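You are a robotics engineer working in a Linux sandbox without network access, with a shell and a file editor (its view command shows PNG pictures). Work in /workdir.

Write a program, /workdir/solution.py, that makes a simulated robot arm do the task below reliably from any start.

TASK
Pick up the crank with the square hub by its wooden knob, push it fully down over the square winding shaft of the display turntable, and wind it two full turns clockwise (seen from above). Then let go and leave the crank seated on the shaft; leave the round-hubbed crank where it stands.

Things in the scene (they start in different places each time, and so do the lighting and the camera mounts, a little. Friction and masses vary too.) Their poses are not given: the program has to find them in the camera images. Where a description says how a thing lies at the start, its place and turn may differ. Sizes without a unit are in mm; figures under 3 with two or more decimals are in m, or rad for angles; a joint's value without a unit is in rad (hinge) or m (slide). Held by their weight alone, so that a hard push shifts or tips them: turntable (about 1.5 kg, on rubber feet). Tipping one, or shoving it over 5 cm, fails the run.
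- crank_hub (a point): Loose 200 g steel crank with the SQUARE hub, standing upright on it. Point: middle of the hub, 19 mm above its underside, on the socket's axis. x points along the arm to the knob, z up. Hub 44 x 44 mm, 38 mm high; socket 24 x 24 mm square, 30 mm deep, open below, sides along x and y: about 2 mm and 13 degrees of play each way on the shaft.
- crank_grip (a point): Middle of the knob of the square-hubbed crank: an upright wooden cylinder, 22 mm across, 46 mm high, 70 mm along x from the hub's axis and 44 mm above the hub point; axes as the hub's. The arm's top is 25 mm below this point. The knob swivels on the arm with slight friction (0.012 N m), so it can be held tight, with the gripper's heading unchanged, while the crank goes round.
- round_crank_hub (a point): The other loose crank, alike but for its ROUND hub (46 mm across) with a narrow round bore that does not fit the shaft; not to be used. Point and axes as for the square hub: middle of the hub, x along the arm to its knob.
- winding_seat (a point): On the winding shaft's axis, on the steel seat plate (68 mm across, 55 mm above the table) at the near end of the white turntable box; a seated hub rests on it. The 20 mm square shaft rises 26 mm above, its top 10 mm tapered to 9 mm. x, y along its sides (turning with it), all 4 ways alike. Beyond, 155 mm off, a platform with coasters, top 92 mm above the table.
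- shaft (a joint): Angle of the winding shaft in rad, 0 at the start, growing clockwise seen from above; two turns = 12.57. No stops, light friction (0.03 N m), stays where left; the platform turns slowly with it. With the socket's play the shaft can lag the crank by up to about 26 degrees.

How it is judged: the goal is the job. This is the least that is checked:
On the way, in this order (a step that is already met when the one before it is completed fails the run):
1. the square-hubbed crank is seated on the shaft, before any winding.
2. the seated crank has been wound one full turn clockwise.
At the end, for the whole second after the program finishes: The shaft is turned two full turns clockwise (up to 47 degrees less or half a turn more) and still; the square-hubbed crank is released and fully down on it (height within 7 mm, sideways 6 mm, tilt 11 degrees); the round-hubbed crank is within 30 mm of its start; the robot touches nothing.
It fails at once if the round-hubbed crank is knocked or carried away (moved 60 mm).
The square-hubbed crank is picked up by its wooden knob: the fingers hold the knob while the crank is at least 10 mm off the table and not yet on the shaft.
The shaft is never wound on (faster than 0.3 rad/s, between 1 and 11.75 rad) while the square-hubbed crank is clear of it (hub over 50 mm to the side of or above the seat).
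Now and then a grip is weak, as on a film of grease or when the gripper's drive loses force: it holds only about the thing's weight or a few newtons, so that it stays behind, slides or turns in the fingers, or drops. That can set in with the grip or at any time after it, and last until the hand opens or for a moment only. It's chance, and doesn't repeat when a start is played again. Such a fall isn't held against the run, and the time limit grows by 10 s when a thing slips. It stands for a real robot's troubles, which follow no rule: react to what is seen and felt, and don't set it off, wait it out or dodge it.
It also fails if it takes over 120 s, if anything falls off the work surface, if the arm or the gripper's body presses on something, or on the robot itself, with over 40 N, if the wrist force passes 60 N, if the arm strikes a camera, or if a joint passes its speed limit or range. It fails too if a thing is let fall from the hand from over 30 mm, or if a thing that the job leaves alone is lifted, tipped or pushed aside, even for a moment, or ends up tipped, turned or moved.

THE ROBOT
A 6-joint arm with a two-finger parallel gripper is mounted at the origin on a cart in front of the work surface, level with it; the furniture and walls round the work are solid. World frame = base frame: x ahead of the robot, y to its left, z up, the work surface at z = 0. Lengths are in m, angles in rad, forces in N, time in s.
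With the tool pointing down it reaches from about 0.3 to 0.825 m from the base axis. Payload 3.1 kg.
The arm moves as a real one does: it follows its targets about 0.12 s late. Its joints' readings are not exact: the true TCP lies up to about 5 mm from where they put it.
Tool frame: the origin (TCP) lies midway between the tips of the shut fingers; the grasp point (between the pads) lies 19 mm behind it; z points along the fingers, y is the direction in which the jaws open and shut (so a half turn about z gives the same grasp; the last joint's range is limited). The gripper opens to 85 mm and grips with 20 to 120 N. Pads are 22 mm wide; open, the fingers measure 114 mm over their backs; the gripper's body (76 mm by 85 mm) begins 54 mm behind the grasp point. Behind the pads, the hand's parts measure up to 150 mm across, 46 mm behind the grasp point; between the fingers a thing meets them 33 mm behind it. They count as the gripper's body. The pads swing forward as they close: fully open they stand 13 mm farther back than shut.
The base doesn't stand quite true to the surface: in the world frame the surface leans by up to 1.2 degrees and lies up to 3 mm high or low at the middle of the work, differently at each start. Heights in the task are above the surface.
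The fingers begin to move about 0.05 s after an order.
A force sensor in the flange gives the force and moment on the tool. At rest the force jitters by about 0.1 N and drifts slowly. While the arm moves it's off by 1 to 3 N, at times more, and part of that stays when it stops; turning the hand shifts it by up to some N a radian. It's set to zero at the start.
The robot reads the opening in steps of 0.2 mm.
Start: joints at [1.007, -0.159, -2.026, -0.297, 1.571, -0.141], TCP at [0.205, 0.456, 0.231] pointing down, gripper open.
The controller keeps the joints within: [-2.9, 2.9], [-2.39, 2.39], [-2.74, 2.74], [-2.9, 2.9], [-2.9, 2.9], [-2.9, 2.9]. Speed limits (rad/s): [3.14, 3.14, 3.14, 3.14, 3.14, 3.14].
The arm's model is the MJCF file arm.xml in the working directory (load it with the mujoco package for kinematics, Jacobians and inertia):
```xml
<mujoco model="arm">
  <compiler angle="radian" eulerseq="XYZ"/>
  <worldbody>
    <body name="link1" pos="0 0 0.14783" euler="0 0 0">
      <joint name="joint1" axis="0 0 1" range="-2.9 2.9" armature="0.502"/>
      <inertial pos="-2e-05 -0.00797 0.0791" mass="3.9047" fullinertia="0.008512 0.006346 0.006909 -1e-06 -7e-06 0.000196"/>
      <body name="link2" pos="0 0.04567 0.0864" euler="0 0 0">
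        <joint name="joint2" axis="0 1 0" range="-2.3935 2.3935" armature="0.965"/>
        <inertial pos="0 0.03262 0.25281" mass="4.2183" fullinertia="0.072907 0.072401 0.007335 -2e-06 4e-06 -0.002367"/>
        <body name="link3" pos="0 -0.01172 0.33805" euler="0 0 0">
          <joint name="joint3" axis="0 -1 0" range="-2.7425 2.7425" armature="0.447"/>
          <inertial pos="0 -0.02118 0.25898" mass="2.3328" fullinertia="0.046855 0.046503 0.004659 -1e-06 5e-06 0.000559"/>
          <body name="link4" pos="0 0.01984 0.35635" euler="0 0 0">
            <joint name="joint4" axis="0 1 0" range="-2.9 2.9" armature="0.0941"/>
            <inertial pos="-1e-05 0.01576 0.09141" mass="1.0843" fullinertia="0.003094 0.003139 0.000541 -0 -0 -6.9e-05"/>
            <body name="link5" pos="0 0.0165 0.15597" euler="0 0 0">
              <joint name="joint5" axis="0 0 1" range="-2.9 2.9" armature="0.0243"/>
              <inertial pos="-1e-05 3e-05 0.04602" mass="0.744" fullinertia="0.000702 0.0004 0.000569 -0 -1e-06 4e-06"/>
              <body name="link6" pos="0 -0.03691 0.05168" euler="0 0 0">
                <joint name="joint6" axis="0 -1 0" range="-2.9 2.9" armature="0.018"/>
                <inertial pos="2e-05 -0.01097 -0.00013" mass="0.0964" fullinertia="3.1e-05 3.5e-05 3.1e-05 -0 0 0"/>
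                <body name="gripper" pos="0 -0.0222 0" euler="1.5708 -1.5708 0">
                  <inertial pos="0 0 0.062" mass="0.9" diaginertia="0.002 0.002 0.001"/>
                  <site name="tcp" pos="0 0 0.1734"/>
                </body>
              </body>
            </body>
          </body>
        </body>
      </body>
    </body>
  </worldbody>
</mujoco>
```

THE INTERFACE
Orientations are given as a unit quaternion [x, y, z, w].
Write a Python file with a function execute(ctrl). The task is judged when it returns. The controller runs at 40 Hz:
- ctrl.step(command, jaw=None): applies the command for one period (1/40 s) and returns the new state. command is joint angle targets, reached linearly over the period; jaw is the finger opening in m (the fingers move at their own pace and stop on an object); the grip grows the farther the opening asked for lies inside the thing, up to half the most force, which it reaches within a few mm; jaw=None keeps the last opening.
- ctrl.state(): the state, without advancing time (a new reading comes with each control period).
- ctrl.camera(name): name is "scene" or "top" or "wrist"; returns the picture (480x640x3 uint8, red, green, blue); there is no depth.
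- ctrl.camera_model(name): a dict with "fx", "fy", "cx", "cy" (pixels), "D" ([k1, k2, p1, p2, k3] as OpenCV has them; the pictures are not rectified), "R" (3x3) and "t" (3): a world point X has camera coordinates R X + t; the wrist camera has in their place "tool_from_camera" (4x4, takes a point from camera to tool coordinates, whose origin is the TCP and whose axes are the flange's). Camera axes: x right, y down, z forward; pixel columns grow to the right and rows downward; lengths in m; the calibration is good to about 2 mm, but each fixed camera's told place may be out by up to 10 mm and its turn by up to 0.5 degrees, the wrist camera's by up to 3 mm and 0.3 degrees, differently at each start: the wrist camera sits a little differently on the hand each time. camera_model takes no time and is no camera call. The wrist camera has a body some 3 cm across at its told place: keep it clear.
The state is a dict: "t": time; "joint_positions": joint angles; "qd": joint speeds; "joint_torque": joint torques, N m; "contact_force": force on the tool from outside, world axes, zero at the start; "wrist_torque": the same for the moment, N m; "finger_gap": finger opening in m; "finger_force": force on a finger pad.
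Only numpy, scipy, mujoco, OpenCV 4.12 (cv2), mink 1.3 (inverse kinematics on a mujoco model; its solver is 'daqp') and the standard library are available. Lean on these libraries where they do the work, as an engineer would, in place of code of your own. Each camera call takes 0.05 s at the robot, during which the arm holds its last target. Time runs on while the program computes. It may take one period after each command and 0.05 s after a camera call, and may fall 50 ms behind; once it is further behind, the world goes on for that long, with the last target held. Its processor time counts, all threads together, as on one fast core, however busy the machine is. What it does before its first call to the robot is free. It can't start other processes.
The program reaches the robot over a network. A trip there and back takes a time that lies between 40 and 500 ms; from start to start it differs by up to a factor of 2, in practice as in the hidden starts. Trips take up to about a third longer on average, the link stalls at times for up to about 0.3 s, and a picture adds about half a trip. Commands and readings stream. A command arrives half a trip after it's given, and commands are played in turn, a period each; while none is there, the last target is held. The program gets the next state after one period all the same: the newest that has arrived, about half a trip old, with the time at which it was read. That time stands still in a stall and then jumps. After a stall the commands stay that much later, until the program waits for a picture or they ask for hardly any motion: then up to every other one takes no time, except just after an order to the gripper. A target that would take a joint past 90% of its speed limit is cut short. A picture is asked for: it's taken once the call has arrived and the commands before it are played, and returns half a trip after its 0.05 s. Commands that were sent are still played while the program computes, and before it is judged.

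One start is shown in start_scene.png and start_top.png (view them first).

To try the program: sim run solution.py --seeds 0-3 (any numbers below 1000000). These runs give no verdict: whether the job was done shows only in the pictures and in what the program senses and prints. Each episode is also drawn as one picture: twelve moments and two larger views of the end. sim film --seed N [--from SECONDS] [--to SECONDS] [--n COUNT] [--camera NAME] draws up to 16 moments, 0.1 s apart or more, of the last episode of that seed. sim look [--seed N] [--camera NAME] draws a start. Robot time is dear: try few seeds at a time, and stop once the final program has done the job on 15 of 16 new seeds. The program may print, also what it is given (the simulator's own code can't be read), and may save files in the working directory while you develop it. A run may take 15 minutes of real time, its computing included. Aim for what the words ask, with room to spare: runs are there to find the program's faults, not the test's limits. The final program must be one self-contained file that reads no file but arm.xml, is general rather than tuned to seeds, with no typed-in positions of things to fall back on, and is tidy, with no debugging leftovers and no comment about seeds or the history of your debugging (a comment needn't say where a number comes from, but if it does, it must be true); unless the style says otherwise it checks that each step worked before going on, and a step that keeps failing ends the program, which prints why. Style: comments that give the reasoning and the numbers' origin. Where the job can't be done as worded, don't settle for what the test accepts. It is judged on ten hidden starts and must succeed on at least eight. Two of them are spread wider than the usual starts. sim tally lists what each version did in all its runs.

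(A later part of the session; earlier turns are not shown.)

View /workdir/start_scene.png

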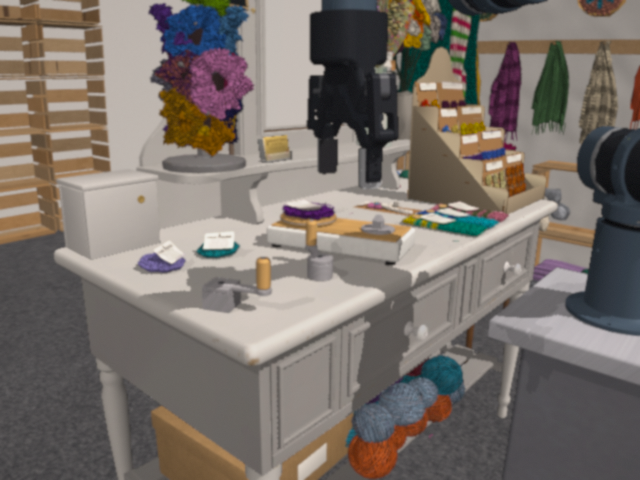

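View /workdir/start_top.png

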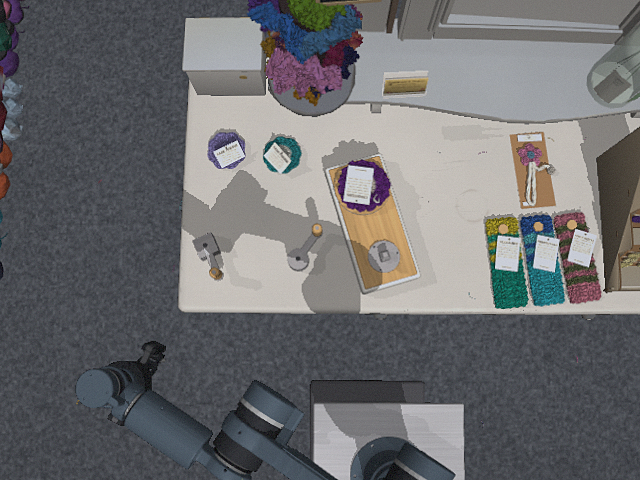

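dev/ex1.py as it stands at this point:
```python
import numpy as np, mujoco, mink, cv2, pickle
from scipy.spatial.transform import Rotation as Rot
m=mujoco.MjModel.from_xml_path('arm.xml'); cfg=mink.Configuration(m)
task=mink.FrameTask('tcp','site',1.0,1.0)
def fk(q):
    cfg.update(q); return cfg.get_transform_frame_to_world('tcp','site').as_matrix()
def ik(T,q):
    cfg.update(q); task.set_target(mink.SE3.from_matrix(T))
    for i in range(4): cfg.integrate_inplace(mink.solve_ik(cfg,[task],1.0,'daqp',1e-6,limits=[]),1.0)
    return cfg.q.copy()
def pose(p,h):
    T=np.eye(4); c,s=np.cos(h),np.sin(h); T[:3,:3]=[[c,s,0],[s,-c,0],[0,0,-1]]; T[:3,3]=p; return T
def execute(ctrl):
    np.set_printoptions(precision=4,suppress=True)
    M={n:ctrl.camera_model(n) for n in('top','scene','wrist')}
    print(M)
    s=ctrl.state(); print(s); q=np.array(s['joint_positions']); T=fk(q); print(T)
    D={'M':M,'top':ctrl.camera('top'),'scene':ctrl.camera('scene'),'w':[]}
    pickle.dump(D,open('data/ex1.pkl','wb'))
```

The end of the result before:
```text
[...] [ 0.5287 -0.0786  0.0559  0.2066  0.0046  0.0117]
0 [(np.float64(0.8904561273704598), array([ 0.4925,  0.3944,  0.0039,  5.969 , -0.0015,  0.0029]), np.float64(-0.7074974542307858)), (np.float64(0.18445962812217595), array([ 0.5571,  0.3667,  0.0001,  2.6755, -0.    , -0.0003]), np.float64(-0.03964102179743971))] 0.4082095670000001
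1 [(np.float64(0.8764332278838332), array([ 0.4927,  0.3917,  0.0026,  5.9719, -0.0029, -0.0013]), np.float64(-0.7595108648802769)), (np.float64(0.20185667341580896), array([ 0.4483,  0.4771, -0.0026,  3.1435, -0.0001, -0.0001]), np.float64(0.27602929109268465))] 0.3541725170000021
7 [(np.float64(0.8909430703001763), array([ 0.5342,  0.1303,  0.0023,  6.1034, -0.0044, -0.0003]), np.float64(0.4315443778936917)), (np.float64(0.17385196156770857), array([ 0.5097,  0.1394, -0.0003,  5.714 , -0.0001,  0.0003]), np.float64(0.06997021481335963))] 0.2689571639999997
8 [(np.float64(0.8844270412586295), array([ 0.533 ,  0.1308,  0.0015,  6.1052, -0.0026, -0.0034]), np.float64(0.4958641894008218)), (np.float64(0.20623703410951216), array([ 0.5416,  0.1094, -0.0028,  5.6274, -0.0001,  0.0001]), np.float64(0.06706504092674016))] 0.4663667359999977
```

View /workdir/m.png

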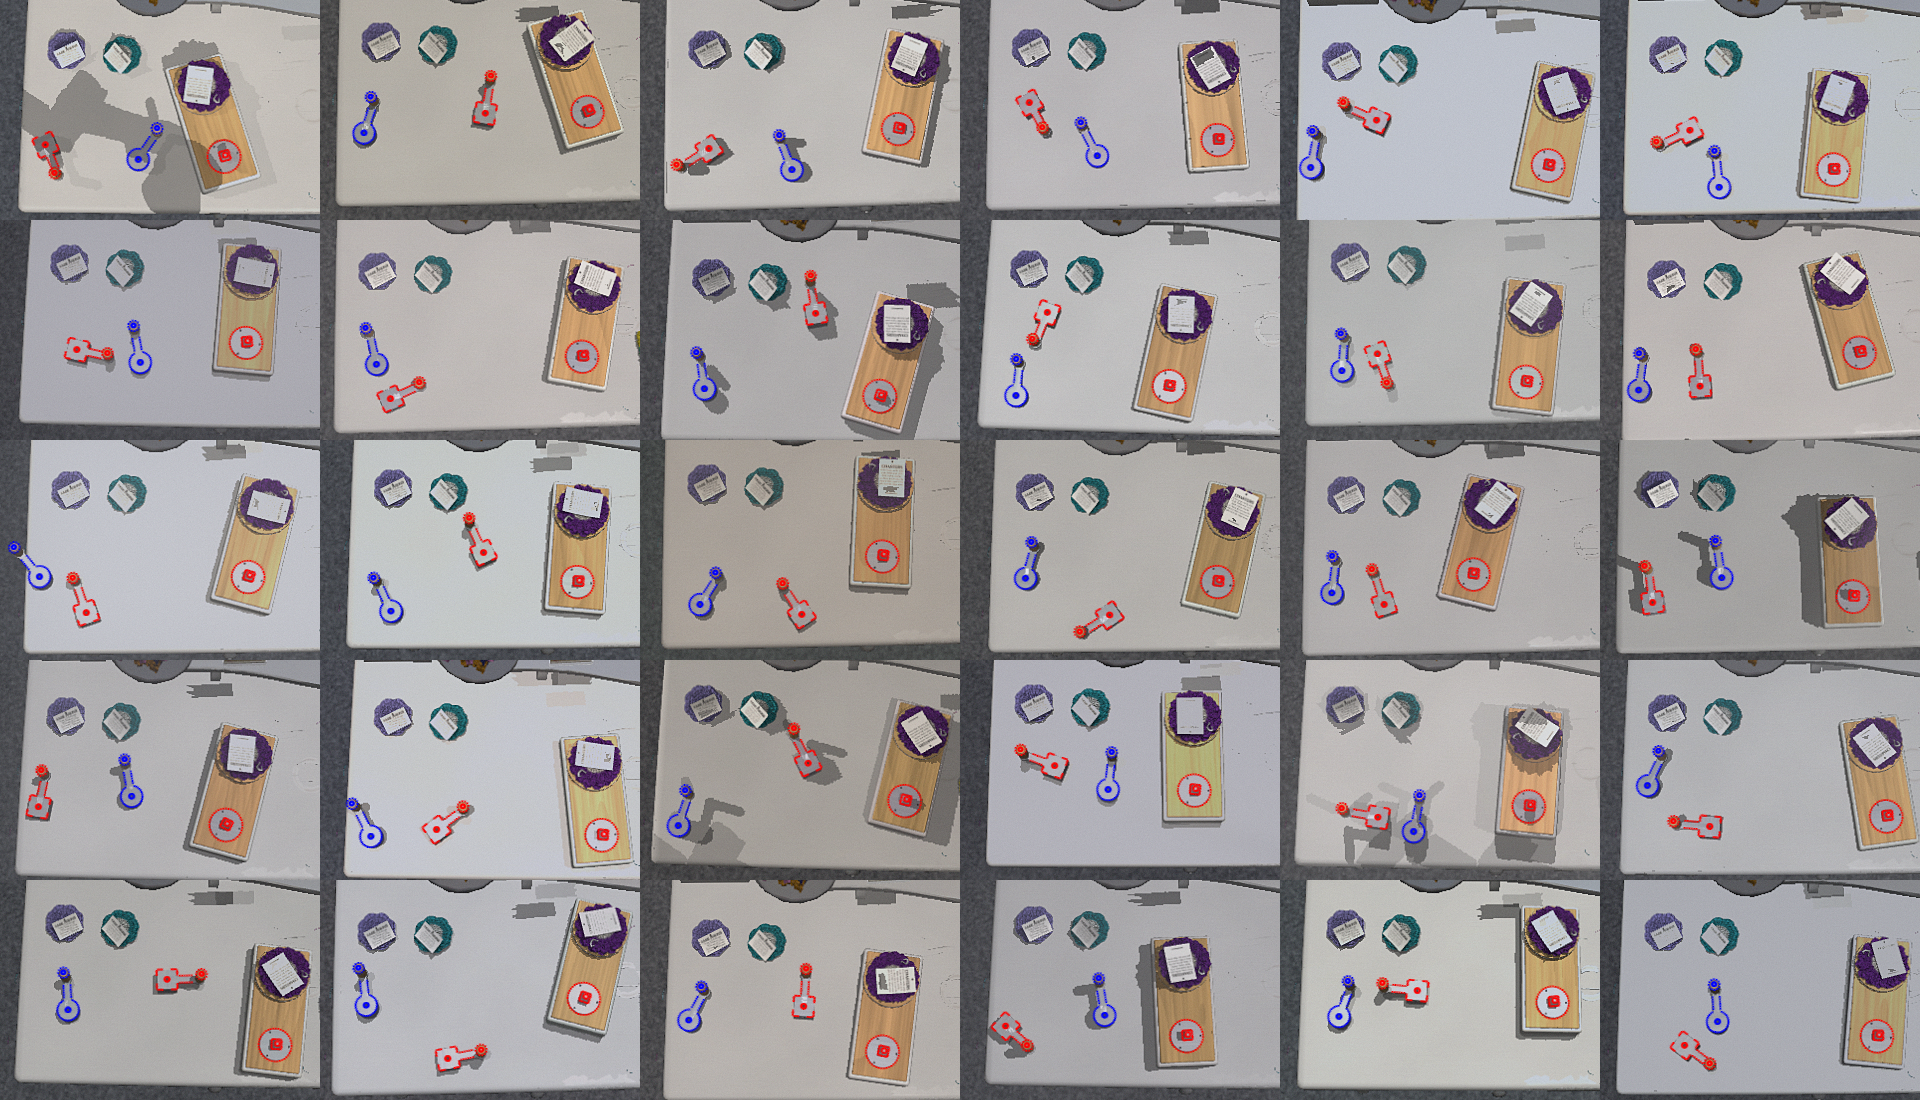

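```bash
cd /workdir; cat > dev/t2.py <<'E'
import sys,pickle; sys.path.insert(0,'dev')
import numpy as np
from ex1 import fk
np.set_printoptions(precision=2,suppress=True,linewidth=200)
D=pickle.load(open('data/ex2.pkl','rb'));L=D['log']
for w in D['w'][2:4]+D['w'][7:8]:
    i=[k for k,l in enumerate(L) if l[1] is w[1]][0]
    for k in range(i-6,min(len(L),i+16),1):
        s=L[k][1];print(k-i,'%.3f'%s['t'],(fk(s['joint_positions'])[:3,3]-fk(w[2])[:3,3])*1e3,(s['joint_positions']-w[2])*1e3,s['qd']*1e3,s['contact_force'])
    print()
E
python dev/t2.py
```

```text
-6 8.267 [-1.44  8.74 -0.34] [17.39 -8.52 -8.12 -0.49 -0.02 -3.  ] [-176.15   50.02   48.62    6.28   -0.88   21.25] [-3.81 -0.4  -0.66]
-5 8.267 [-1.44  8.74 -0.34] [17.39 -8.52 -8.12 -0.49 -0.02 -3.  ] [-176.15   50.02   48.62    6.28   -0.88   21.25] [-3.81 -0.4  -0.66]
-4 8.292 [-1.32  6.65 -0.27] [13.08 -7.31 -6.92 -0.39 -0.02 -2.47] [-166.53   48.01   45.7     2.65   -0.53   19.42] [-3.4  -0.35  0.68]
-3 8.317 [-1.22  4.68 -0.22] [ 9.01 -6.19 -5.82 -0.3  -0.01 -2.  ] [-157.99   43.21   40.77    1.77   -0.68   17.88] [-2.99 -0.47 -0.58]
-2 8.342 [-1.15  2.82 -0.17] [ 5.18 -5.17 -4.84 -0.23 -0.02 -1.58] [-148.49   38.71   36.27    2.68   -0.1    17.22] [-2.62 -0.7  -0.72]
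-1 8.433 [-1.47 -3.53 -0.11] [-4.09 -2.26 -2.2  -0.1  -8.24 -0.53] [-15.63  13.94  11.86   5.28  -7.63   5.59] [-4.36 -5.8  -1.17]
0 8.975 [-0.18 -1.03 -0.02] [-1.75 -0.02 -0.09 -0.1  -1.   -0.  ] [10.52  2.6   0.31 -0.31  3.81  0.39] [-3.8   0.1  -0.62]
1 9.000 [-0.16 -0.89 -0.01] [-1.5  -0.02 -0.08 -0.1  -0.9   0.  ] [ 9.75  1.15  0.49 -0.42  4.2  -1.55] [-3.38 -0.14 -0.36]
2 9.025 [-0.14 -0.77 -0.01] [-1.27 -0.02 -0.07 -0.1  -0.81  0.  ] [ 7.64 -1.27 -0.48  1.21  4.39 -2.44] [-3.22 -0.46 -0.75]
3 9.075 [-0.09 -0.56 -0.  ] [-0.89 -0.01 -0.05 -0.1  -0.65  0.  ] [ 4.79  1.37  2.07  0.19  2.5  -1.03] [-3.21 -0.56 -0.59]
4 9.100 [-0.08 -0.47 -0.  ] [-0.73 -0.01 -0.05 -0.1  -0.59  0.  ] [ 6.78  1.16 -0.24  0.5   3.38 -0.58] [-3.2  -0.48 -0.54]
5 9.125 [-0.06 -0.39  0.  ] [-0.59 -0.   -0.04 -0.1  -0.53 -0.  ] [ 4.35 -1.59  1.59 -0.88  2.79  0.21] [-3.49 -0.47 -0.38]
6 9.142 [-0.05 -0.35  0.  ] [-0.51 -0.   -0.04 -0.1  -0.49 -0.  ] [5.34 0.5  0.53 0.87 0.86 0.36] [-2.98 -0.47 -0.18]
7 9.167 [-0.04 -0.29  0.  ] [-0.4  -0.   -0.03 -0.1  -0.44  0.  ] [3.4  0.74 0.23 1.89 2.52 1.35] [-3.26 -0.93 -0.27]
8 9.192 [-0.03 -0.24  0.01] [-0.31  0.   -0.03 -0.1  -0.4   0.  ] [ 3.98 -0.33 -0.08 -0.4   1.39 -0.54] [-3.01 -0.62 -0.03]
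9 9.217 [-0.03 -0.19  0.01] [-0.23  0.   -0.03 -0.1  -0.36 -0.  ] [ 2.17  0.79 -0.16 -0.35  2.22  0.94] [-2.96 -0.57 -0.01]
10 9.242 [-0.02 -0.15  0.01] [-0.17  0.   -0.02 -0.1  -0.32 -0.  ] [ 2.58  0.88  1.01 -1.28  1.34  0.47] [-3.12 -0.33 -0.23]
11 9.267 [-0.01 -0.12  0.01] [-0.11  0.   -0.02 -0.1  -0.29  0.  ] [ 1.43 -0.14  2.4  -0.37  1.86 -0.49] [-2.89 -0.28 -0.28]
12 9.292 [-0.01 -0.1   0.01] [-0.07  0.   -0.02 -0.1  -0.26  0.  ] [-0.25  0.34 -1.41 -0.41  3.37 -0.71] [-3.36  0.13 -0.2 ]
13 9.317 [-0.   -0.07  0.01] [-0.04  0.   -0.01 -0.1  -0.24  0.  ] [ 0.8   0.41  0.28 -0.17  1.17 -0.78] [-3.27 -0.13 -0.3 ]
14 9.342 [ 0.01 -0.06  0.01] [-0.01  0.02 -0.01 -0.11 -0.22  0.  ] [-0.45  0.93  1.01  0.92  2.52  0.1 ] [-3.35 -0.37 -0.16]
15 9.367 [ 0.03 -0.04 -0.03] [ 0.03  0.17  0.04 -0.13 -0.19  0.  ] [ 1.36 11.82  2.44  0.81  0.33  0.58] [-3.03 -0.47  0.1 ]

-6 9.775 [ 2.25 -0.59 19.76] [  0.23 -35.75  34.31  67.94  -0.16  -0.  ] [   2.37  322.45 -253.43 -545.22    1.08   -0.89] [-4.05 -0.67  0.02]
-5 9.800 [ 2.07 -0.51 15.75] [  0.28 -27.91  28.27  54.9   -0.14  -0.  ] [   0.6   300.3  -229.73 -491.4     0.75    0.37] [-3.34 -0.55  0.41]
-4 9.825 [ 1.85 -0.47 12.14] [  0.22 -20.8   22.95  43.39  -0.16   0.  ] [  -4.35  266.19 -197.18 -423.81   -0.76    0.43] [-2.23 -0.04 -0.91]
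-3 9.850 [ 1.63 -0.43  9.11] [  0.17 -14.75  18.55  33.77  -0.16  -0.  ] [  -1.46  216.12 -156.12 -341.76   -0.15   -1.54] [-3.29 -0.45 -1.04]
-2 9.875 [ 1.47 -0.38  6.78] [  0.18 -10.03  15.14  26.19  -0.16   0.  ] [   1.07  162.38 -118.56 -268.24    0.5    -0.06] [-3.6   0.1  -1.48]
-1 9.900 [ 1.45 -0.36  5.18] [ 0.21 -6.64 12.55 20.03 -0.15 -0.  ] [  -0.33  110.45  -90.31 -222.38    0.02    2.02] [-3.62  0.23 -1.3 ]
0 10.417 [0.23 0.01 0.35] [ 0.24 -0.19  0.73  0.46 -0.16  0.  ] [ 0.6   1.36 -3.28 -1.61  1.36 -0.4 ] [-2.39 -0.21 -0.13]
1 10.442 [0.2  0.02 0.31] [ 0.24 -0.17  0.64  0.41 -0.16 -0.  ] [-1.1   1.79 -4.65 -1.26  0.04 -0.22] [-2.25 -0.41  0.38]
2 10.467 [0.17 0.02 0.27] [ 0.23 -0.15  0.56  0.36 -0.16  0.  ] [ 0.92  0.35 -2.45 -1.97 -0.45 -0.86] [-2.37 -0.29  0.02]
3 10.492 [0.15 0.03 0.24] [ 0.24 -0.13  0.48  0.32 -0.16  0.  ] [-0.06  1.19 -4.93 -2.34  0.75 -0.4 ] [-2.49 -0.18  0.14]
4 10.517 [0.13 0.04 0.2 ] [ 0.24 -0.11  0.42  0.29 -0.16 -0.  ] [-0.54 -0.21 -3.13 -1.57  0.07  0.04] [-2.26 -0.25  0.39]
5 10.542 [0.11 0.04 0.18] [ 0.23 -0.1   0.37  0.26 -0.15  0.  ] [ 0.11 -0.38 -1.99 -0.92 -0.61 -0.56] [-2.5  -0.17  0.06]
6 10.567 [0.1  0.05 0.15] [ 0.24 -0.09  0.32  0.23 -0.16 -0.  ] [ 0.48  2.11 -2.32 -1.46 -1.09 -0.89] [-2.45 -0.05 -0.07]
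7 10.592 [0.09 0.05 0.13] [ 0.24 -0.08  0.28  0.2  -0.16  0.  ] [ 0.54  0.33 -2.29 -0.49 -1.81 -0.15] [-2.48 -0.09 -0.03]
8 10.617 [0.08 0.05 0.12] [ 0.23 -0.06  0.25  0.18 -0.16 -0.  ] [-0.05 -0.05 -0.88 -0.74 -0.03  1.2 ] [-2.07  0.14  0.01]
9 10.642 [0.07 0.06 0.1 ] [ 0.23 -0.05  0.22  0.16 -0.15 -0.  ] [ 0.53 -0.28 -1.74 -0.39 -0.3  -0.27] [-2.29 -0.32  0.01]
10 10.667 [0.06 0.06 0.09] [ 0.24 -0.05  0.19  0.14 -0.16  0.  ] [ 0.18  1.02 -0.14 -1.37  1.03 -0.26] [-2.36  0.    0.16]
11 10.683 [0.05 0.06 0.08] [ 0.24 -0.04  0.17  0.13 -0.16 -0.  ] [-1.27  0.44  1.   -0.95  1.28 -0.66] [-2.47 -0.25 -0.01]
12 10.708 [0.05 0.06 0.07] [ 0.23 -0.04  0.15  0.12 -0.16  0.  ] [-1.39  0.2   0.22 -1.41  1.08 -0.76] [-2.17 -0.11 -0.11]
13 10.733 [0.04 0.06 0.06] [ 0.24 -0.03  0.13  0.11 -0.16  0.  ] [-1.32  1.88 -0.41 -2.22  0.57  0.63] [-2.24 -0.23  0.04]
14 10.758 [0.04 0.07 0.05] [ 0.24 -0.02  0.12  0.1  -0.16  0.  ] [-0.14 -0.87 -0.02 -0.24  0.11  0.06] [-2.55 -0.25 -0.13]
15 10.767 [0.04 0.07 0.05] [ 0.24 -0.02  0.12  0.09 -0.15 -0.  ] [-1.27  1.84 -0.1  -0.49  0.15 -1.71] [-2.17 -0.4  -0.1 ]

-6 20.225 [-1.89 -3.9  -0.45] [ -8.58  -8.26 -12.9   -6.99   6.2  -27.26] [125.26  71.64 128.5   71.1  -28.18 188.81] [ 0.58  5.53 -0.24]
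-5 20.250 [-1.58 -2.26 -0.2 ] [ -5.65  -6.58  -9.9   -5.36   5.57 -22.77] [106.44  62.2  112.44  61.28 -21.3  168.54] [ 1.02  5.54 -0.88]
-4 20.275 [-1.31 -0.9   0.01] [ -3.23  -5.13  -7.34  -3.98   5.05 -18.83] [ 85.83  51.42  93.76  49.63 -19.66 145.48] [ 1.12  5.92 -0.34]
-3 20.292 [-1.15 -0.19  0.12] [ -1.94  -4.31  -5.91  -3.22   4.73 -16.54] [ 66.46  45.6   80.47  43.13 -19.73 129.23] [ 0.86  5.9  -0.87]
-2 20.317 [-0.93  0.58  0.23] [ -0.52  -3.29  -4.18  -2.29   4.25 -13.64] [ 45.97  35.74  59.45  31.46 -18.83 106.51] [ 0.75  5.65 -1.2 ]
-1 20.342 [-0.75  1.    0.29] [  0.34  -2.5   -2.91  -1.61   3.77 -11.31] [ 22.46  27.51  42.79  23.33 -17.68  83.64] [ 0.85  6.03 -0.84]
0 20.817 [-0.15  0.59 -0.01] [ 0.84 -0.03 -0.04  0.04  0.44 -1.05] [ 0.52  0.05 -0.55 -0.42 -0.42  3.93] [ 0.93  4.05 -0.03]
1 20.842 [-0.15  0.61 -0.01] [ 0.88 -0.03 -0.04  0.04  0.42 -0.95] [ 3.03 -1.18  1.82  0.92 -0.16  3.52] [0.84 4.18 0.02]
2 20.867 [-0.15  0.61 -0.01] [ 0.89 -0.02 -0.04  0.04  0.39 -0.85] [-0.85 -0.26  0.74 -0.92 -1.92  3.45] [ 0.97  4.05 -0.11]
3 20.875 [-0.15  0.6  -0.01] [ 0.88 -0.02 -0.03  0.04  0.38 -0.83] [-1.42 -0.4   1.21 -0.89 -2.44  3.24] [ 0.78  4.07 -0.38]
4 20.875 [-0.15  0.6  -0.01] [ 0.88 -0.02 -0.03  0.04  0.38 -0.83] [-1.42 -0.4   1.21 -0.89 -2.44  3.24] [ 0.78  4.07 -0.38]
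5 20.875 [-0.15  0.6  -0.01] [ 0.88 -0.02 -0.03  0.04  0.38 -0.83] [-1.42 -0.4   1.21 -0.89 -2.44  3.24] [ 0.78  4.07 -0.38]
6 20.892 [-0.15  0.58 -0.01] [ 0.86 -0.02 -0.03  0.04  0.34 -0.77] [-1.27 -1.3   2.82  0.36 -1.4   4.23] [ 0.77  4.17 -0.26]
7 20.917 [-0.14  0.56 -0.01] [ 0.84 -0.01 -0.02  0.04  0.29 -0.69] [-0.59 -0.3   0.52 -0.59 -0.72  4.21] [ 0.59  4.22 -0.32]
8 20.942 [-0.14  0.56 -0.01] [ 0.85 -0.01 -0.02  0.04  0.26 -0.62] [ 1.48 -0.09 -0.58 -0.55 -1.71  2.93] [ 0.86  4.33 -0.33]
9 21.050 [-0.13  0.53 -0.01] [ 0.85 -0.   -0.01  0.04  0.16 -0.4 ] [ 0.3  -1.45  0.42  1.78  0.18  1.34] [ 0.9  4.2 -0.1]
10 21.067 [-0.13  0.54 -0.01] [ 0.87 -0.   -0.01  0.04  0.16 -0.37] [-0.31  0.37  0.4   0.8  -0.53  1.68] [ 0.85  4.41 -0.01]
11 21.083 [-0.14  0.55 -0.01] [ 0.88 -0.   -0.01  0.04  0.16 -0.35] [ 0.88  0.64 -0.31  0.4   0.95  0.18] [ 0.8   4.34 -0.15]
12 21.108 [-0.14  0.54 -0.01] [ 0.87 -0.   -0.01  0.04  0.15 -0.31] [-0.41  0.62 -0.05  0.41 -0.6   0.76] [ 0.77  4.03 -0.22]
13 21.133 [-0.13  0.52 -0.01] [ 0.85 -0.   -0.01  0.04  0.11 -0.28] [-1.36 -1.03 -0.63 -0.13 -1.7  -1.08] [ 0.85  4.24 -0.12]
14 21.158 [-0.13  0.52 -0.01] [ 0.85 -0.   -0.    0.04  0.1  -0.25] [-0.28 -0.52  0.78  0.93  0.93  0.47] [ 0.92  4.03 -0.27]
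15 21.192 [-0.13  0.53 -0.01] [ 0.87 -0.   -0.01  0.04  0.1  -0.22] [ 0.51 -0.46  0.09 -0.14  0.66  0.22] [ 1.07  4.32 -0.13]
```

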